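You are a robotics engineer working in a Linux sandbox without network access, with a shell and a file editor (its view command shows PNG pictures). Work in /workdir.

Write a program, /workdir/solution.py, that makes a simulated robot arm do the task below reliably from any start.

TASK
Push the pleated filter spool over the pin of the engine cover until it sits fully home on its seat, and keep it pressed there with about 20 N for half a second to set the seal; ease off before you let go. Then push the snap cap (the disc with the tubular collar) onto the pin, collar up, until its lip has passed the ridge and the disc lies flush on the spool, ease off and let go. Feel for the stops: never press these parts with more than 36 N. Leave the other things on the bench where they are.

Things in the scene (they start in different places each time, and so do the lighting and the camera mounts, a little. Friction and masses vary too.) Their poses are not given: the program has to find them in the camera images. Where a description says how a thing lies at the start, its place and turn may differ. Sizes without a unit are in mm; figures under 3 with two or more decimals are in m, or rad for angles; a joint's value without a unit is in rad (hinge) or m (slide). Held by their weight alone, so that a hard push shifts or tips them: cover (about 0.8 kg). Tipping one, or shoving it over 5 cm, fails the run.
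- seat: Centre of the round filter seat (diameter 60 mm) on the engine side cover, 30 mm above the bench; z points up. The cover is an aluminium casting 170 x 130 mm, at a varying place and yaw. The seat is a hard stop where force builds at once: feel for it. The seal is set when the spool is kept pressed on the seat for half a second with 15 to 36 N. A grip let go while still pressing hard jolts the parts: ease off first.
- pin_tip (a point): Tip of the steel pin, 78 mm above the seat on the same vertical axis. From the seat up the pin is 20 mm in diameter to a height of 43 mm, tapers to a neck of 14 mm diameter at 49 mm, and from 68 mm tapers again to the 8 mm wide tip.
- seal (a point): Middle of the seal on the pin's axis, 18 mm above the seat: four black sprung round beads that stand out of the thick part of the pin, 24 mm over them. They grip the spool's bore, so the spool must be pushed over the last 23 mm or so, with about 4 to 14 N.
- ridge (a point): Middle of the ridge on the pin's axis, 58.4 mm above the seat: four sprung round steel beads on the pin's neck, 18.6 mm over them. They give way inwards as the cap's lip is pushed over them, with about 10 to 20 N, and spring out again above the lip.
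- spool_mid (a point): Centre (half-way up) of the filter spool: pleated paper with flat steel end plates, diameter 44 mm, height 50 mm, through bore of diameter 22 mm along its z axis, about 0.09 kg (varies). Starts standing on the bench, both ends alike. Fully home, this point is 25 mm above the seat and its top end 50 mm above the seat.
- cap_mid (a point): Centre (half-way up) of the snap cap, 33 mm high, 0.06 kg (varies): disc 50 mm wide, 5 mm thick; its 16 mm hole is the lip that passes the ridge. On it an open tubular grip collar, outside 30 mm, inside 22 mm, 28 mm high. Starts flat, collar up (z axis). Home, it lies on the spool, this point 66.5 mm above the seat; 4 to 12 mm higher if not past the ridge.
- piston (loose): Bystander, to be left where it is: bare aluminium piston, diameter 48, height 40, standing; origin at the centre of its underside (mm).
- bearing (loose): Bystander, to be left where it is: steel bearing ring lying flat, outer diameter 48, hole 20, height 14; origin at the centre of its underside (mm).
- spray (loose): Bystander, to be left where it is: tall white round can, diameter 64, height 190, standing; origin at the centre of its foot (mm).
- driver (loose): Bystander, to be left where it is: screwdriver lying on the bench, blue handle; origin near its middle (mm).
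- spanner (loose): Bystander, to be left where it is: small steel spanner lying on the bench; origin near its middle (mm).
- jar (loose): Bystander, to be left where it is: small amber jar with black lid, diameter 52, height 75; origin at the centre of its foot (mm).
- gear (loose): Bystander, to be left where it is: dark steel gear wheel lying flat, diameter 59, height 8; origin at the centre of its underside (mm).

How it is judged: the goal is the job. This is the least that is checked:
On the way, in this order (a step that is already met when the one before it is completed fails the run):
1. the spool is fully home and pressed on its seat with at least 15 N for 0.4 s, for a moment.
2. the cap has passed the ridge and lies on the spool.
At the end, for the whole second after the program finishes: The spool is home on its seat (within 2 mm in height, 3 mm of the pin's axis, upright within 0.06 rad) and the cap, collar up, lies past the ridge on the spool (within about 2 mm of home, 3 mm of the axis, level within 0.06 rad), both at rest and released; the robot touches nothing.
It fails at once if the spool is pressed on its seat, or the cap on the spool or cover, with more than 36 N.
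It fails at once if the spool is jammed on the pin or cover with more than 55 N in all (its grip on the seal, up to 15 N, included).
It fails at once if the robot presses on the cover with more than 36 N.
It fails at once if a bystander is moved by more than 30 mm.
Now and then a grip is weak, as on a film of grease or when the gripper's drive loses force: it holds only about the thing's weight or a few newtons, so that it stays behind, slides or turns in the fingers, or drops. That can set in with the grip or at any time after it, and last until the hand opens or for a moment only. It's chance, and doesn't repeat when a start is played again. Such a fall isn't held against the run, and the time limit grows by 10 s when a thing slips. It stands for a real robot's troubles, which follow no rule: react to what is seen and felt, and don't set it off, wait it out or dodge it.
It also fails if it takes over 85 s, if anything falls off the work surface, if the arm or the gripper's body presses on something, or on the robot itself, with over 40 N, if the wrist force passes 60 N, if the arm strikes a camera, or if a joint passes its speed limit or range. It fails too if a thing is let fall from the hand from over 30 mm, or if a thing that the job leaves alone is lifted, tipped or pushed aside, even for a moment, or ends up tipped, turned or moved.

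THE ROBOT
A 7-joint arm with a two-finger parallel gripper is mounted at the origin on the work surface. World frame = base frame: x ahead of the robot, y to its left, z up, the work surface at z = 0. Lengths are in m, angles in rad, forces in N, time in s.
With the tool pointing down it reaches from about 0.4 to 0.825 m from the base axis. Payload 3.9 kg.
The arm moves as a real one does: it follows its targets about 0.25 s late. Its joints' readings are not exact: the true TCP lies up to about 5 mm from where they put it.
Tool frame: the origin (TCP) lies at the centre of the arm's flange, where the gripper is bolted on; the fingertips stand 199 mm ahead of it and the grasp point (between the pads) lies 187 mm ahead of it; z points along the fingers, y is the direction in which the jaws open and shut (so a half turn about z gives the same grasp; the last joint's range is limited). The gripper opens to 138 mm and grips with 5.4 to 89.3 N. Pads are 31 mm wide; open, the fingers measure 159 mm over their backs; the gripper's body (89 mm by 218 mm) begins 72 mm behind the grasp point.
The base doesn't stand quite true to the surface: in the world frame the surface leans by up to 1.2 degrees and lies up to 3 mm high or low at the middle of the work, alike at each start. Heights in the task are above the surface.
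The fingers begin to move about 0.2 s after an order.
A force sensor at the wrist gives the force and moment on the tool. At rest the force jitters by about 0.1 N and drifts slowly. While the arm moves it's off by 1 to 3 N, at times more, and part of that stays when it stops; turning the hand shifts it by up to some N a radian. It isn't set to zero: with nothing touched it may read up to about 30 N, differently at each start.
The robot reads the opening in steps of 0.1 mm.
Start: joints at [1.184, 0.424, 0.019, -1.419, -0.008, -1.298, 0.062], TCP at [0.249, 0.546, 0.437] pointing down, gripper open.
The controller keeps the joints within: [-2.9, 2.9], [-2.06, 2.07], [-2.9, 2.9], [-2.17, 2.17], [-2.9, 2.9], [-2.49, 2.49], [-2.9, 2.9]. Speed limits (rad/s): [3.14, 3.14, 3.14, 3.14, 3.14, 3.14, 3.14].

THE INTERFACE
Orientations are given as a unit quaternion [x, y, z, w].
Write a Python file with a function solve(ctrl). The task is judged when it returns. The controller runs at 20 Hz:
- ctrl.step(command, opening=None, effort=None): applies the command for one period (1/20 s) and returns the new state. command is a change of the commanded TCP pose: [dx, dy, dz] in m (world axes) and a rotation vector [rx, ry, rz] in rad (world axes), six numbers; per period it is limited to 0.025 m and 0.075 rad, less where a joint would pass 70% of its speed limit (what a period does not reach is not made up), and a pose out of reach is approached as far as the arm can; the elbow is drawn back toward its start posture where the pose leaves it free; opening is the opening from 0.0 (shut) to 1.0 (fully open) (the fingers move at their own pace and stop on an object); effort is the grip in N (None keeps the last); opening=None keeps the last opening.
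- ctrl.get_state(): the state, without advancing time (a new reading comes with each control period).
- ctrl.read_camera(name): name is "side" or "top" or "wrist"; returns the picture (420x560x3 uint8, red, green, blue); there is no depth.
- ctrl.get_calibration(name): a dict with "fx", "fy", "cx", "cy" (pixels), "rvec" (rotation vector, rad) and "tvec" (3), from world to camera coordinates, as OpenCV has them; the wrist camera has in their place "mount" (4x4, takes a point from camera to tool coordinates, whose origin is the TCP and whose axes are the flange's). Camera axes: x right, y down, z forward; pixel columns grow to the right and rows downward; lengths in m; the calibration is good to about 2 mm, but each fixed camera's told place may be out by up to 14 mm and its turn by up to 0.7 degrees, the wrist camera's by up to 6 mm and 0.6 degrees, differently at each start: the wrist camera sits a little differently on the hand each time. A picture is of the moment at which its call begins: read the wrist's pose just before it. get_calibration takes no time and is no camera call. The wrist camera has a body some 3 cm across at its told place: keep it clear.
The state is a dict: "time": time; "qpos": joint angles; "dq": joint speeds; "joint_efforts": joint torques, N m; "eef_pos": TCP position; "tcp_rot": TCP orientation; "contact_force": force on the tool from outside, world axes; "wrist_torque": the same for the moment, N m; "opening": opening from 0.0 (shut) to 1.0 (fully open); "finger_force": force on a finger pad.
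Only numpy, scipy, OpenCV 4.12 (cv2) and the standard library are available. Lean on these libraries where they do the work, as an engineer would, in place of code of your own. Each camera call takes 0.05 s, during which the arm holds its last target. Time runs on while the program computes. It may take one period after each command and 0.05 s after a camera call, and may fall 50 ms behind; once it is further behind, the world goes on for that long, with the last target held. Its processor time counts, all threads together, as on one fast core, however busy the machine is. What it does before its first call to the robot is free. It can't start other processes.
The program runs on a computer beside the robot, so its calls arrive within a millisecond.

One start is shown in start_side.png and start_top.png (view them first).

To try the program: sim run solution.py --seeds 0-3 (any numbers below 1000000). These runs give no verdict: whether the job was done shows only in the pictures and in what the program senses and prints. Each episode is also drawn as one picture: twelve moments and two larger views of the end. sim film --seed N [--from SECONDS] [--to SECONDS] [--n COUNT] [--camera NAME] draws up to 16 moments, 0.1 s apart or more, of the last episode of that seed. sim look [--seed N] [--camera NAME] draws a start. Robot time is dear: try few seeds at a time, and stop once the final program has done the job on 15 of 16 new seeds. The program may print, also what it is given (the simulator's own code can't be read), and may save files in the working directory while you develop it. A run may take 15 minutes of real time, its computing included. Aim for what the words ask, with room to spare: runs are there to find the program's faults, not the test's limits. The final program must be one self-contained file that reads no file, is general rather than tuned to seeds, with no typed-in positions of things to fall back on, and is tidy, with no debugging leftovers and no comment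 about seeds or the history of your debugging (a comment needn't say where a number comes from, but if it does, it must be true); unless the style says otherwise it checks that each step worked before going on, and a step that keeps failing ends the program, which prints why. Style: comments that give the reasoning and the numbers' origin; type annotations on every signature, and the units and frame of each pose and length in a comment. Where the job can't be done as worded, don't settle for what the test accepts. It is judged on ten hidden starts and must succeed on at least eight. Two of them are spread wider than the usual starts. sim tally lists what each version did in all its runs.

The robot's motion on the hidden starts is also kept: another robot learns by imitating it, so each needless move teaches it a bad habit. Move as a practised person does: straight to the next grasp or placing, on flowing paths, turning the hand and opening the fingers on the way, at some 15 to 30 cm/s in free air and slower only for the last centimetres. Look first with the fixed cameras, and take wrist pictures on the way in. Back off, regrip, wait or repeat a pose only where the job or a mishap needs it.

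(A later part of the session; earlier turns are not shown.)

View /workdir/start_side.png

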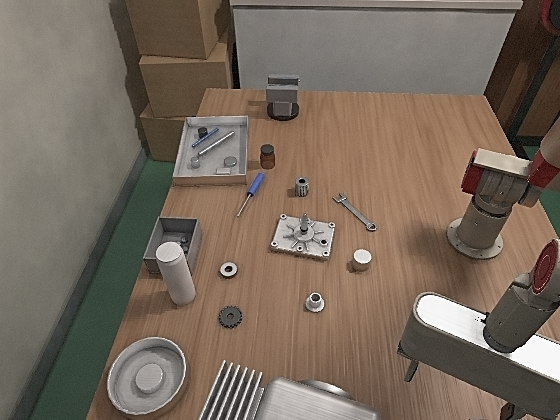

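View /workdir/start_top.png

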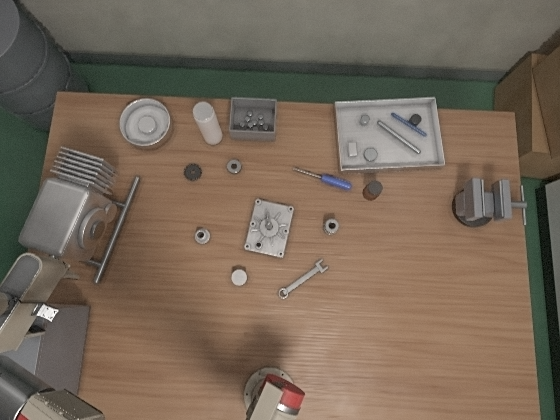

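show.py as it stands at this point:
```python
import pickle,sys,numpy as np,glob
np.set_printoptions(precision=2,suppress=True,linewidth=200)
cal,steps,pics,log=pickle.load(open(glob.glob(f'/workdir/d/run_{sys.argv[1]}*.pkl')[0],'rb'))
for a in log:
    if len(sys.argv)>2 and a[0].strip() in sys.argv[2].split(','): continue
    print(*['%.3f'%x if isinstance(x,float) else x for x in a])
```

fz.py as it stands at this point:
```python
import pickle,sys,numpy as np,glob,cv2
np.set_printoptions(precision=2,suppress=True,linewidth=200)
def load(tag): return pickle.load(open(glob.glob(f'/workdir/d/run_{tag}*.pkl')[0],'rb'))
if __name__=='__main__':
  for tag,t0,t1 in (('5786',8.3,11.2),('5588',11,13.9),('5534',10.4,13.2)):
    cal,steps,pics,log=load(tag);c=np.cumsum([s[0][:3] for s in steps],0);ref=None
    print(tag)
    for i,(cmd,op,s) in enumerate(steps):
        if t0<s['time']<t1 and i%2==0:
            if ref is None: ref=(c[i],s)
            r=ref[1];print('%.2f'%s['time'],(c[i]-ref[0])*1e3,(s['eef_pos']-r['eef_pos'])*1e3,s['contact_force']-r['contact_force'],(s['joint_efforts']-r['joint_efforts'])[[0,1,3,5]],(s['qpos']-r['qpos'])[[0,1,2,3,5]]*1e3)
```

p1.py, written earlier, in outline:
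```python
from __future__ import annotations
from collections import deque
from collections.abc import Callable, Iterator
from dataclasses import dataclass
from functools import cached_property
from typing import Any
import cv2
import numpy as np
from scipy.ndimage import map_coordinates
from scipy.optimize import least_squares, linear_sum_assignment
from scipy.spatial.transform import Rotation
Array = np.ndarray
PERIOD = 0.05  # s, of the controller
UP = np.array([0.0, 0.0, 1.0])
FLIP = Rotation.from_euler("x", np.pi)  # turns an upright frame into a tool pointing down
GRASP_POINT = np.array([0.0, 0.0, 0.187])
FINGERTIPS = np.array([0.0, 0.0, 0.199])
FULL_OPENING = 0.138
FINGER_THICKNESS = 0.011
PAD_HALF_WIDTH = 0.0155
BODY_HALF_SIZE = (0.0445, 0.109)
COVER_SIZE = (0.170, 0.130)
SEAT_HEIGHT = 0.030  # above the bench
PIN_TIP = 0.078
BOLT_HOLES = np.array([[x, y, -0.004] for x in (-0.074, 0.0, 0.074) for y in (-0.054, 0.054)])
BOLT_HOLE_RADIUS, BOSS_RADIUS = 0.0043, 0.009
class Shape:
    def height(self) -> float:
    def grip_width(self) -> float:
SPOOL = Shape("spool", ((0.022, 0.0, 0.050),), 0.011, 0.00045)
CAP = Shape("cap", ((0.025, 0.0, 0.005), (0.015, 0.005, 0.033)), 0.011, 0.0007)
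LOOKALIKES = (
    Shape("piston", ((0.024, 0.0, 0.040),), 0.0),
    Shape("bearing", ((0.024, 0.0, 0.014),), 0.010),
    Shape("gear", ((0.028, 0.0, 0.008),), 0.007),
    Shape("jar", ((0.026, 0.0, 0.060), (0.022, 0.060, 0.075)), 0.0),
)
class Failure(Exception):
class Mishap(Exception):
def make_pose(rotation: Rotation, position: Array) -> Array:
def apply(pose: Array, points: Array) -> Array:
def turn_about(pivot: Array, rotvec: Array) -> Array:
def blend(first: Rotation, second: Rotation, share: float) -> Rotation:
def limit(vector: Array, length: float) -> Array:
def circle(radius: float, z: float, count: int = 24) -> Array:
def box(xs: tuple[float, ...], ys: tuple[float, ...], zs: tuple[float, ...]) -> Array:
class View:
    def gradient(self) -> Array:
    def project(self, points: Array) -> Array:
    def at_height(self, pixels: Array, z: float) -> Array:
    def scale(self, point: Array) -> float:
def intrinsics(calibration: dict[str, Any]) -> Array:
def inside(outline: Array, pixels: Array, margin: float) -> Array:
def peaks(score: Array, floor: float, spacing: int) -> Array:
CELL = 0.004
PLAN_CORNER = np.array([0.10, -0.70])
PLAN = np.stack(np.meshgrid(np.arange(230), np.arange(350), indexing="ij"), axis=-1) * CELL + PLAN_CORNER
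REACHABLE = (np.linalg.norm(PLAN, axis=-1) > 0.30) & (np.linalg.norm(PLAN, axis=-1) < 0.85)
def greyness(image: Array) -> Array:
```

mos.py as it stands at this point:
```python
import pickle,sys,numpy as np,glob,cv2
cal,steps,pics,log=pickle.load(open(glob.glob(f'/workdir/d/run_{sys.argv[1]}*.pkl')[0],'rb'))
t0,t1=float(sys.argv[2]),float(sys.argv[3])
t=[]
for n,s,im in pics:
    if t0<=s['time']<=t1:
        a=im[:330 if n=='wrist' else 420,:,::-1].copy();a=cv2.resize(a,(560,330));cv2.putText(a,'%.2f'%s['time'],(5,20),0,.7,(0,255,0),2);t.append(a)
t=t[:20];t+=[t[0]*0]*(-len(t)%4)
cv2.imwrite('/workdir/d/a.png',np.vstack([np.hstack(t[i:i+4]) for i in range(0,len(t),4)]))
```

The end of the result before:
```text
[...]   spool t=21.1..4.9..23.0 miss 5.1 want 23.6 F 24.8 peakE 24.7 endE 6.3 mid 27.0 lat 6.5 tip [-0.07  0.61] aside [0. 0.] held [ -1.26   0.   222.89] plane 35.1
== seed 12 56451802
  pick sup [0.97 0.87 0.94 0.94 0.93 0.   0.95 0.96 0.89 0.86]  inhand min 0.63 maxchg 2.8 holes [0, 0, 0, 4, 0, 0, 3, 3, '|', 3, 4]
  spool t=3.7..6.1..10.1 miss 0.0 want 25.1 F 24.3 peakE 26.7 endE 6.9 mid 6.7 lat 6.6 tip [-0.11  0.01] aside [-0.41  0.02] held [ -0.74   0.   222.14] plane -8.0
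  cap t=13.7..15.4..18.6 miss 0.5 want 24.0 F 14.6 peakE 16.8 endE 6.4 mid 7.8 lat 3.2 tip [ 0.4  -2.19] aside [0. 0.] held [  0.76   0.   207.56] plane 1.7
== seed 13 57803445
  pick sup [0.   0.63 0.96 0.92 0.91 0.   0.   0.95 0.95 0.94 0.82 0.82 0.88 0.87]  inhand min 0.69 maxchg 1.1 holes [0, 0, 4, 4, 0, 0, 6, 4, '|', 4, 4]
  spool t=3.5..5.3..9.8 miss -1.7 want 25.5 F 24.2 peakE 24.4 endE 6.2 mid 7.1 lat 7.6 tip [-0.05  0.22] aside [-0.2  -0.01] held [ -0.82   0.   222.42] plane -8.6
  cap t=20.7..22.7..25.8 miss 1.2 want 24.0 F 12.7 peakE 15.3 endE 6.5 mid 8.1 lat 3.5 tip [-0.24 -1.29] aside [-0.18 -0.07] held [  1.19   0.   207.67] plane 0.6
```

```bash
cd /workdir; python3 show.py 5560 E | awk '$2<9.6' | awk '$1!="P"||NR%4==0'; echo; python3 show.py 5491 | awk '$2>13 && $2<24.5' | awk '($1!="P"&&$1!="E")||NR%3==0'; echo;  python3 show.py 5780 P,E| awk '$2>12 && $2<21'; cat > st.py <<'E'
from fz import *
from p1 import *
cal,steps,pics,log=load(sys.argv[1])
for cmd,op,s in steps:
  if float(sys.argv[2])<s['time']<float(sys.argv[3]): print('%.2f'%s['time'],cmd[:3]*1e3,apply(make_pose(Rotation.from_quat(s['tcp_rot']),s['eef_pos']),GRASP_POINT)*1e3,s['contact_force'],'%.1f %.1f %.1f'%(op*138,s['opening']*138,s['finger_force']))
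E
python3 st.py 5780 12.6 16; python3 mos.py 5560 2 9; cp d/a.png d/b.png; python3 mos.py 5491 15.5 24
```

View /workdir/d/b.png

View /workdir/d/a.png

```text
pick 0.433 0.350 0.000 [384.39 377.69   0.  ] [484.  96.  30.] [0. 0. 0. 0. 0.]
pick 0.833 0.268 0.683 [394.86 389.23   8.18] [484.  96.  30.] [0. 0. 0. 0. 0.]
pick 1.283 0.151 0.610 [400.07 382.14  -8.82] [484.  96.  30.] [0. 0. 0. 0. 0.]
pick 1.583 0.079 0.810 [399.21 382.97  -9.02] [484.  96.  30.] [0. 0. 0. 0. 0.]
pick 1.883 0.029 0.914 [398.57 383.82  -9.94] [484.  96.  30.] [0. 0. 0. 0. 0.]
grip 2.883 0.043 35.072 [0.59 0.11 0.52] [ -0.62   0.   222.51] plane -6.130
inhand 3.283 0.989 [ -0.4    0.03 222.41] [0.03 0.27] [ 0.22  0.   -0.1 ]
carry 3.283 0.337 False [484.  96.  30.] [0. 0. 0. 0. 0.]
inhand 3.583 0.946 [  0.28  -0.38 222.08] [-0.56  0.74] [ 0.9  -0.   -0.43]
carry 3.583 0.259 False [484.  96.  30.] [0. 0. 0. 0. 0.]
inhand 4.383 0.957 [  0.17  -0.25 222.03] [-0.42  0.64] [ 0.79 -0.   -0.48]
carry 4.383 0.061 4 [500.6   99.55  25.54] [-0.93 -0.26  0.39  0.1   0.  ]
inhand 4.733 0.912 [  0.19  -0.17 222.13] [-0.57  0.75] [ 0.81 -0.   -0.38]
carry 4.733 0.011 4 [501.09 102.36  24.6 ] [-0.35 -0.52  1.05  0.59 -0.2 ]
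P 4.933 [ -6.47  -0.79 108.83  89.5 ] [0.77 0.38 0.03] 29.000 [0. 0.] 42.495 34.981
P 5.133 [ 4.96  2.58 96.36 77.5 ] [0.08 1.65 0.01] 29.000 [0. 0.] 42.495 34.980
inhand 5.233 0.889 [  0.35  -0.58 222.06] [-0.95  1.54] [ 0.97 -0.   -0.45]
hover 5.233 4 [497.43 104.23  24.46] [ 0.5   0.44  2.21 -0.32 -0.21]
P 5.233 [ 4.78  1.88 88.78 77.6 ] [-0.67  0.69 -0.48] 29.000 [0. 0.] 42.495 34.981
P 5.483 [ 0.65  0.74 78.97 68.6 ] [ 0.46 -0.14  0.07] 29.000 [0. 0.] 42.495 34.981
P 5.683 [-1.26  0.48 69.98 56.6 ] [ 0.38 -0.9  -0.49] 29.000 [0. 0.] 42.495 34.982
P 5.883 [ 0.61  0.83 58.86 44.6 ] [ 2.25 -1.95  0.95] 29.000 [ 0.04 -0.13] 42.495 34.990
inhand 6.033 0.902 [ -0.34  -1.23 222.1 ] [0.24 2.93] [ 0.28 -0.   -0.41]
P 6.033 [-0.08  0.73 49.91 35.59] [ 1.92 -1.36  1.18] 29.000 [ 0.07 -0.17] 42.495 34.995
P 6.283 [-1.09  0.53 36.36 23.58] [ 1.38 -0.51  0.58] 29.000 [ 0.08 -0.17] 42.495 34.987
P 6.483 [-0.35  0.38 25.88 11.56] [ 0.94 -0.62  4.27] 29.000 [ 0.09 -0.19] 42.495 34.996
inhand 6.683 0.837 [ -0.36  -0.39 221.71] [0.42 1.92] [ 0.26 -0.   -0.8 ]
inhand 6.883 0.772 [ -0.57  -0.75 221.79] [0.59 2.37] [ 0.05 -0.   -0.72]
P 7.083 [-0.   -0.05  5.54  2.56] [-0.4  -0.45 14.04] 25.213 [ 0.13 -0.22] 42.495 35.010
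P 7.283 [-0.04 -0.11  5.46  2.13] [-1.    0.12 19.52] 25.213 [ 0.13 -0.22] 42.495 35.016
P 7.483 [-0.09 -0.16  5.41  3.06] [-1.54  0.15 23.03] 25.213 [ 0.13 -0.22] 42.495 35.020
P 7.683 [-0.08 -0.16  5.38  5.13] [-2.74 -0.47 26.55] 25.213 [ 0.13 -0.22] 42.495 35.022
P 7.883 [-0.14 -0.21  5.37  5.69] [-1.77  0.39 26.53] 25.213 [ 0.13 -0.22] 42.495 35.023
inhand 8.533 0.826 [  0.09   0.22 221.78] [-0.2   1.24] [ 0.71  0.   -0.73]
home 8.083 spool 5.628 [-1.39  0.39 23.95] 25.213
onpin 8.983 0.626 [0.99 0.43] 6.957
grip 9.533 0.043 35.059 [-0.03 -0.24  0.25] [ -0.01   0.   222.25] plane 36.957
P 9.533 [ 0.34 -0.26  6.96  6.71] [-0.03  0.06 -0.22] 25.041 [0. 0.] 42.634 35.059

pick 13.700 0.265 0.922 [609.7  226.81  -4.8 ] [533.14  67.74  25.82] [-1.11 -0.49 -0.54 -0.1  -0.21]
pick 14.600 0.156 0.894 [608.66 227.87  -6.17] [533.14  67.74  25.82] [-1.11 -0.49 -0.54 -0.1  -0.21]
pick 15.200 0.083 0.864 [608.6  228.46  -6.92] [533.14  67.74  25.82] [-1.11 -0.49 -0.54 -0.1  -0.21]
pick 15.600 0.034 0.906 [608.96 228.44  -6.71] [533.14  67.74  25.82] [-1.11 -0.49 -0.54 -0.1  -0.21]
grip 16.600 0.029 35.393 [-0.2  -0.86 -0.8 ] [ -0.54   0.   207.18] plane 0.447
inhand 17.100 0.929 [ -0.49  -0.53 207.1 ] [0.16 1.34] [ 0.05 -0.   -0.07]
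carry 17.100 0.234 False [533.14  67.74  25.82] [-1.11 -0.49 -0.54 -0.1  -0.21]
inhand 17.800 0.827 [  1.3    0.35 205.27] [-1.81 -1.15] [ 1.85  0.   -1.91]
carry 17.800 0.152 3 [532.34  69.95  26.35] [-1.16 -0.46 -0.49 -0.09 -0.21]
inhand 18.550 0.643 [  0.94   0.51 205.8 ] [-0.69 -0.98] [ 1.49  0.   -1.38]
carry 18.550 0.064 False [532.34  69.95  26.35] [-1.16 -0.46 -0.49 -0.09 -0.21]
inhand 19.000 0.582 [  1.6    0.16 203.17] [-0.18 -0.98] [ 2.15  0.   -4.01]
carry 19.000 0.012 4 [532.7   69.32  26.04] [-1.14 -0.47 -0.5   0.1  -0.3 ]
P 19.250 [  4.37  10.8  111.23  90.04] [ 1.01 -0.07 -0.63] 30.000 [0. 0.] 29.484 35.049
P 19.400 [  2.89   4.61 101.49  81.04] [0.99 0.34 1.03] 30.000 [0. 0.] 29.484 35.054
inhand 19.550 0.526 [  1.95   0.18 202.17] [-0.4  -1.07] [ 0.35  0.   -1.  ]
hover 19.550 4 [532.65  69.1   25.73] [-1.11 -0.49 -0.53  0.05 -0.34]
P 19.650 [ 0.87  0.43 83.2  76.62] [-0.39  0.08 -0.28] 30.000 [0. 0.] 29.484 35.051
P 19.800 [ 0.23  0.34 78.2  76.14] [-0.74 -0.32 -0.15] 30.000 [0. 0.] 29.484 35.052
P 19.950 [-0.08  0.44 76.22 74.88] [-0.29 -0.49 -0.17] 30.000 [0. 0.] 29.484 35.052
P 20.100 [-0.18  0.54 74.82 68.31] [-0.37 -0.05 -0.41] 30.000 [0. 0.] 29.484 35.054
P 20.250 [-0.15  0.58 70.65 64.49] [-0.11 -0.01  0.09] 30.000 [0. 0.] 29.484 35.047
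P 20.400 [ 0.81  0.91 66.97 63.45] [-0.29 -0.05  5.89] 30.000 [0. 0.] 29.484 36.109
inhand 20.550 0.583 [ -0.06   0.42 204.32] [ 1.71 -1.24] [-1.66  0.    1.15]
P 20.700 [ 0.79  0.89 63.68 62.11] [ 0.21 -0.35  2.79] 30.000 [0. 0.] 29.484 35.527
P 20.850 [ 0.81  0.88 62.08 60.27] [ 0.43 -0.71  1.87] 30.000 [0. 0.] 29.484 35.451
P 21.000 [ 0.74  0.85 60.35 58.72] [ 0.88 -0.37  1.57] 30.000 [0. 0.] 29.484 35.298
P 21.150 [ 0.3   0.73 58.41 56.96] [ 1.69  0.44 -1.81] 30.000 [0. 0.] 29.484 35.137
P 21.300 [-1.02  0.45 56.63 55.44] [-0.01 -0.27  0.57] 24.000 [0. 0.] 29.484 35.448
P 21.450 [-1.    0.37 56.29 54.65] [-0.34  0.24  6.16] 24.000 [0. 0.] 29.484 36.201
P 21.600 [-0.93  0.28 56.18 54.1 ] [-0.38  0.25 11.44] 24.000 [0. 0.] 29.484 36.901
E 21.800 -0.023 [-0.78  0.19 16.02]
E 21.950 0.003 [ 0.06  0.32 14.53]
E 22.100 0.016 [-0.04  0.25 13.7 ]
E 22.250 0.035 [ 0.37  0.33 12.6 ]
E 22.400 0.072 [ 1.81  1.19 10.29]
inhand 22.500 0.573 [  0.05  -0.1  204.55] [ 1.36 -0.2 ] [-1.55 -0.    1.38]
home 21.700 cap 6.272 [-0.62  0.2  13.03] 24.000
onpin 23.000 0.622 [-0.3  -1.11] 54.642
grip 23.550 0.029 35.081 [2.04 0.9  1.03] [ -2.31   0.   209.01] plane 83.615
P 23.650 [ 0.57 -0.31 54.66 51.48] [-0.18  0.41 -0.72] 24.000 [0. 0.] 29.345 34.981
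P 23.800 [ 0.78  0.04 54.67 50.04] [-0.61  0.12 -0.68] 24.000 [0. 0.] 29.345 34.982
P 23.950 [ 0.82  0.07 54.55 48.98] [-1.33 -0.39  4.2 ] 24.000 [0. 0.] 29.345 34.998
E 24.150 -0.012 [-3.55 -1.27 15.68]
E 24.300 -0.005 [-3.17 -1.11 15.29]
E 24.450 0.006 [-2.63 -0.84 14.4 ]
home 24.100 cap 4.510 [-2.81 -1.05 12.2 ] 24.000

pick 12.183 0.075 0.954 [ 403.55 -285.42    1.93] [526.54  -0.29  27.73] [-1.14 -0.38 -0.01 -0.23 -0.02]
pick 12.433 0.033 0.942 [ 404.31 -284.89    3.74] [526.54  -0.29  27.73] [-1.14 -0.38 -0.01 -0.23 -0.02]
grip 13.483 0.030 35.063 [-0.15  0.73  0.57] [  0.27   0.   208.59] plane 0.072
inhand 13.733 0.811 [  0.63   0.02 208.46] [0.04 0.18] [ 0.36  0.   -0.13]
search 14.233 [ 403.85 -285.2     2.64] 0.778 [ 402.4  -284.23    5.11] 3.425
pick 14.333 0.004 0.822 [ 402.37 -284.22    5.04] [526.54  -0.29  27.73] [-1.14 -0.38 -0.01 -0.23 -0.02]
grip 15.233 0.029 46.015 [-0.84 -1.02  0.09] [  0.37   0.   208.06] plane 0.259
search 16.033 [ 401.5  -284.08    2.79] 0.837 [ 401.82 -283.18    4.44] 2.783
pick 16.133 0.014 0.822 [ 401.82 -283.17    4.48] [526.54  -0.29  27.73] [-1.14 -0.38 -0.01 -0.23 -0.02]
grip 17.183 0.030 48.954 [-0.97 -0.53 -0.23] [  0.78   0.   207.76] plane 0.372
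search 17.983 [ 401.26 -283.08    2.88] 0.889 [ 401.28 -279.01    4.47] 2.899
pick 18.083 0.014 0.881 [ 401.34 -279.01    4.52] [526.54  -0.29  27.73] [-1.14 -0.38 -0.01 -0.23 -0.02]
grip 18.933 0.030 37.009 [-0.37 -0.   -0.28] [  0.26   0.   207.73] plane 0.546
search 19.733 [ 400.78 -279.05    2.97] 0.815 [ 402.03 -276.4     4.24] 2.720
pick 19.833 0.014 0.874 [ 401.95 -276.38    3.73] [526.54  -0.29  27.73] [-1.14 -0.38 -0.01 -0.23 -0.02]
grip 20.733 0.030 36.108 [-1.29  0.14 -0.35] [  1.19   0.   207.67] plane 0.633
12.63 [ 0.07  0.15 -4.31] [ 403.78 -290.87   71.21] [-2.48 31.76  9.06] 68.0 68.0 0.0
12.68 [ 0.05  0.13 -3.69] [ 403.52 -291.44   64.31] [-2.22 31.55  8.82] 68.0 68.0 0.0
12.73 [ 0.04  0.12 -3.05] [ 403.29 -291.4    57.97] [-2.62 32.47  8.94] 68.0 68.0 0.0
12.78 [ 0.03  0.12 -2.37] [ 403.4  -291.02   51.63] [-1.57 32.26  8.65] 68.0 68.0 0.0
12.83 [ 0.03  0.13 -1.65] [ 403.33 -289.94   45.59] [-1.52 32.69  8.24] 68.0 68.0 0.0
12.88 [ 0.02  0.12 -0.32] [ 403.19 -288.85   40.29] [-1.51 32.36  8.24] 68.0 68.0 0.0
12.93 [0.04 0.15 0.01] [ 403.13 -287.94   35.83] [-1.91 32.64  9.23] 68.0 68.0 0.0
12.98 [ 0.03  0.13 -0.03] [ 403.06 -287.14   32.34] [-2.04 33.06  9.13] 68.0 68.0 0.0
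13.03 [0.04 0.12 0.01] [ 403.06 -286.46   29.78] [-2.29 31.9   9.1 ] 68.0 68.0 0.0
13.08 [0.05 0.1  0.04] [ 403.12 -285.93   27.96] [-2.18 31.68  9.47] 68.0 68.0 0.0
13.13 [0.05 0.07 0.07] [ 403.21 -285.46   26.69] [-2.15 31.73  8.95] 22.0 68.0 0.0
13.18 [0.04 0.03 0.07] [ 403.31 -285.02   25.81] [-2.36 31.68  8.71] 22.0 68.0 0.0
13.23 [ 0.03 -0.01  0.06] [ 403.41 -284.64   25.2 ] [-2.23 31.71  9.04] 22.0 68.0 0.0
13.28 [ 0.02 -0.04  0.05] [ 403.52 -284.31   24.8 ] [-2.13 31.72  9.32] 22.0 68.0 0.0
13.33 [ 0.01 -0.07  0.03] [ 403.63 -284.02   24.54] [-2.24 31.78  9.07] 22.0 62.0 0.0
13.38 [-0.   -0.1   0.01] [ 403.67 -283.87   24.38] [-1.96 31.84  8.96] 22.0 51.1 0.0
13.43 [-0.  -0.1 -0. ] [ 403.61 -283.92   24.27] [-2.05 31.69  8.89] 22.0 38.5 0.0
13.48 [ 0.   -0.09 -0.01] [ 403.57 -284.05   24.21] [-2.14 32.    9.55] 22.0 29.8 35.1
13.58 [ 0.01 -0.06  5.23] [ 403.56 -284.07   24.18] [-2.3  32.97 12.43] 22.0 29.8 35.0
13.63 [ 0.01 -0.05  5.26] [ 403.58 -284.16   24.18] [-2.13 33.03 13.04] 22.0 29.8 35.0
13.68 [ 0.   -0.02  7.07] [ 403.52 -284.5    24.03] [-1.55 32.27 10.93] 22.0 28.8 15.2
13.73 [-0.02  0.13 -9.6 ] [ 403.08 -284.74   24.21] [-1.83 31.99  7.45] 22.0 28.8 5.7
13.83 [0. 0. 0.] [ 401.55 -284.02   27.62] [-1.88 31.84  9.2 ] 68.0 28.8 5.1
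13.88 [0. 0. 0.] [ 401.   -283.68   28.23] [-2.18 32.34  8.37] 68.0 28.8 5.1
13.93 [0. 0. 0.] [ 400.61 -283.75   28.85] [-2.6  31.84  8.5 ] 68.0 28.8 5.1
13.98 [0. 0. 0.] [ 400.67 -283.8    29.34] [-2.48 31.79  8.45] 68.0 28.8 5.1
14.03 [0. 0. 0.] [ 400.95 -283.64   29.77] [-2.05 32.21  8.72] 68.0 34.7 0.0
14.08 [0. 0. 0.] [ 401.11 -283.61   30.15] [-2.42 32.08  9.  ] 68.0 45.7 0.0
14.13 [0. 0. 0.] [ 401.22 -283.63   30.44] [-2.36 31.91  8.78] 68.0 58.1 0.0
14.18 [0. 0. 0.] [ 401.38 -283.65   30.71] [-2.06 32.09  8.81] 68.0 64.5 0.0
14.23 [0. 0. 0.] [ 401.5  -283.67   30.91] [-2.26 31.95  8.41] 68.0 66.9 0.0
14.33 [-1.79  0.96 -4.05] [ 402.19 -283.93   31.58] [-2.02 31.89  8.3 ] 68.0 67.8 0.0
14.43 [-0.5   0.14 -3.62] [ 402.54 -284.03   31.53] [-2.   32.32  8.32] 68.0 68.0 0.0
14.48 [ 0.04 -0.06 -0.21] [ 402.84 -284.07   31.52] [-2.11 32.41  8.41] 68.0 68.0 0.0
14.53 [ 0.05 -0.13 -0.17] [ 403.45 -284.34   31.43] [-2.02 32.49  8.06] 68.0 68.0 0.0
14.58 [-0.1   0.03 -0.3 ] [ 404.66 -285.16   31.33] [-1.79 32.32  7.97] 68.0 68.0 0.0
14.63 [-0.24  0.12 -0.36] [ 406.19 -286.27   31.19] [-1.36 31.82  8.65] 68.0 68.0 0.0
14.68 [-0.4   0.23 -0.41] [ 406.97 -287.03   30.45] [-1.1  31.25  8.31] 68.0 68.0 0.0
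14.73 [-0.47  0.3  -0.38] [ 406.05 -286.51   29.33] [-2.08 31.84  9.45] 68.0 68.0 0.0
14.78 [-0.35  0.23 -0.29] [ 404.29 -285.38   27.91] [-1.89 31.86  8.56] 68.0 68.0 0.0
14.83 [-0.16  0.1  -0.18] [ 402.48 -284.18   26.65] [-2.85 31.75  9.22] 68.0 68.0 0.0
14.88 [ 0.02 -0.02 -0.09] [ 400.87 -283.06   25.54] [-3.37 32.68  8.74] 22.0 68.0 0.0
14.93 [ 0.17 -0.13 -0.  ] [ 400.31 -282.84   24.58] [-2.45 32.14  8.56] 22.0 68.0 0.0
14.98 [ 0.2  -0.13  0.06] [ 400.23 -282.96   23.97] [-2.09 32.    8.57] 22.0 68.0 0.0
15.03 [ 0.17 -0.1   0.09] [ 400.02 -282.9    23.44] [-2.36 32.15  8.68] 22.0 68.0 0.0
15.08 [ 0.17 -0.09  0.12] [ 399.84 -282.83   23.  ] [-2.73 32.11  8.87] 22.0 62.0 0.0
15.13 [ 0.17 -0.09  0.14] [ 399.82 -282.88   22.74] [-2.24 32.39  8.82] 22.0 51.1 0.0
15.18 [ 0.15 -0.07  0.14] [ 400.37 -283.09   23.39] [-1.91 34.41 21.66] 22.0 38.5 7.3
15.23 [ 0.07 -0.04  0.04] [ 400.52 -284.68   23.87] [-3.72 30.26 23.29] 22.0 28.7 46.0
15.33 [0.   0.   5.25] [ 400.5  -284.81   23.81] [-2.23 31.47 26.41] 22.0 28.7 46.0
15.38 [0.05 0.11 5.28] [ 400.47 -284.83   23.8 ] [-1.79 32.47 27.49] 22.0 28.7 46.3
15.43 [0.03 0.06 7.08] [ 400.48 -284.82   23.81] [-1.66 32.32 25.91] 22.0 28.7 46.0
15.48 [0.02 0.03 8.85] [ 400.47 -284.82   23.92] [-1.07 32.42 15.99] 22.0 28.7 44.2
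15.53 [ 0.14  0.31 10.59] [ 398.38 -283.38   24.53] [-1.14 31.34  5.62] 22.0 28.7 42.4
15.58 [ -0.17  -0.25 -18.26] [ 394.78 -280.79   27.64] [-2.81 31.37  5.83] 22.0 28.7 42.4
15.63 [0. 0. 0.] [ 394.02 -278.95   33.12] [-4.26 32.56  7.18] 68.0 28.7 42.4
15.68 [0. 0. 0.] [ 397.57 -280.34   37.31] [-1.41 32.16 10.96] 68.0 28.7 42.4
15.73 [0. 0. 0.] [ 400.79 -282.34   38.99] [-0.07 31.07  8.37] 68.0 28.7 42.4
15.78 [0. 0. 0.] [ 400.57 -282.61   39.75] [-1.39 32.3   8.76] 68.0 28.7 42.4
15.83 [0. 0. 0.] [ 399.39 -282.6    39.98] [-2.83 31.3   9.12] 68.0 34.6 0.0
15.88 [0. 0. 0.] [ 399.19 -281.93   40.18] [-1.88 32.48  8.95] 68.0 45.5 0.0
15.93 [0. 0. 0.] [ 399.14 -281.83   40.4 ] [-2.13 32.53  8.57] 68.0 58.0 0.0
15.98 [0. 0. 0.] [ 398.92 -282.33   40.64] [-2.53 31.74  8.73] 68.0 64.5 0.0
```

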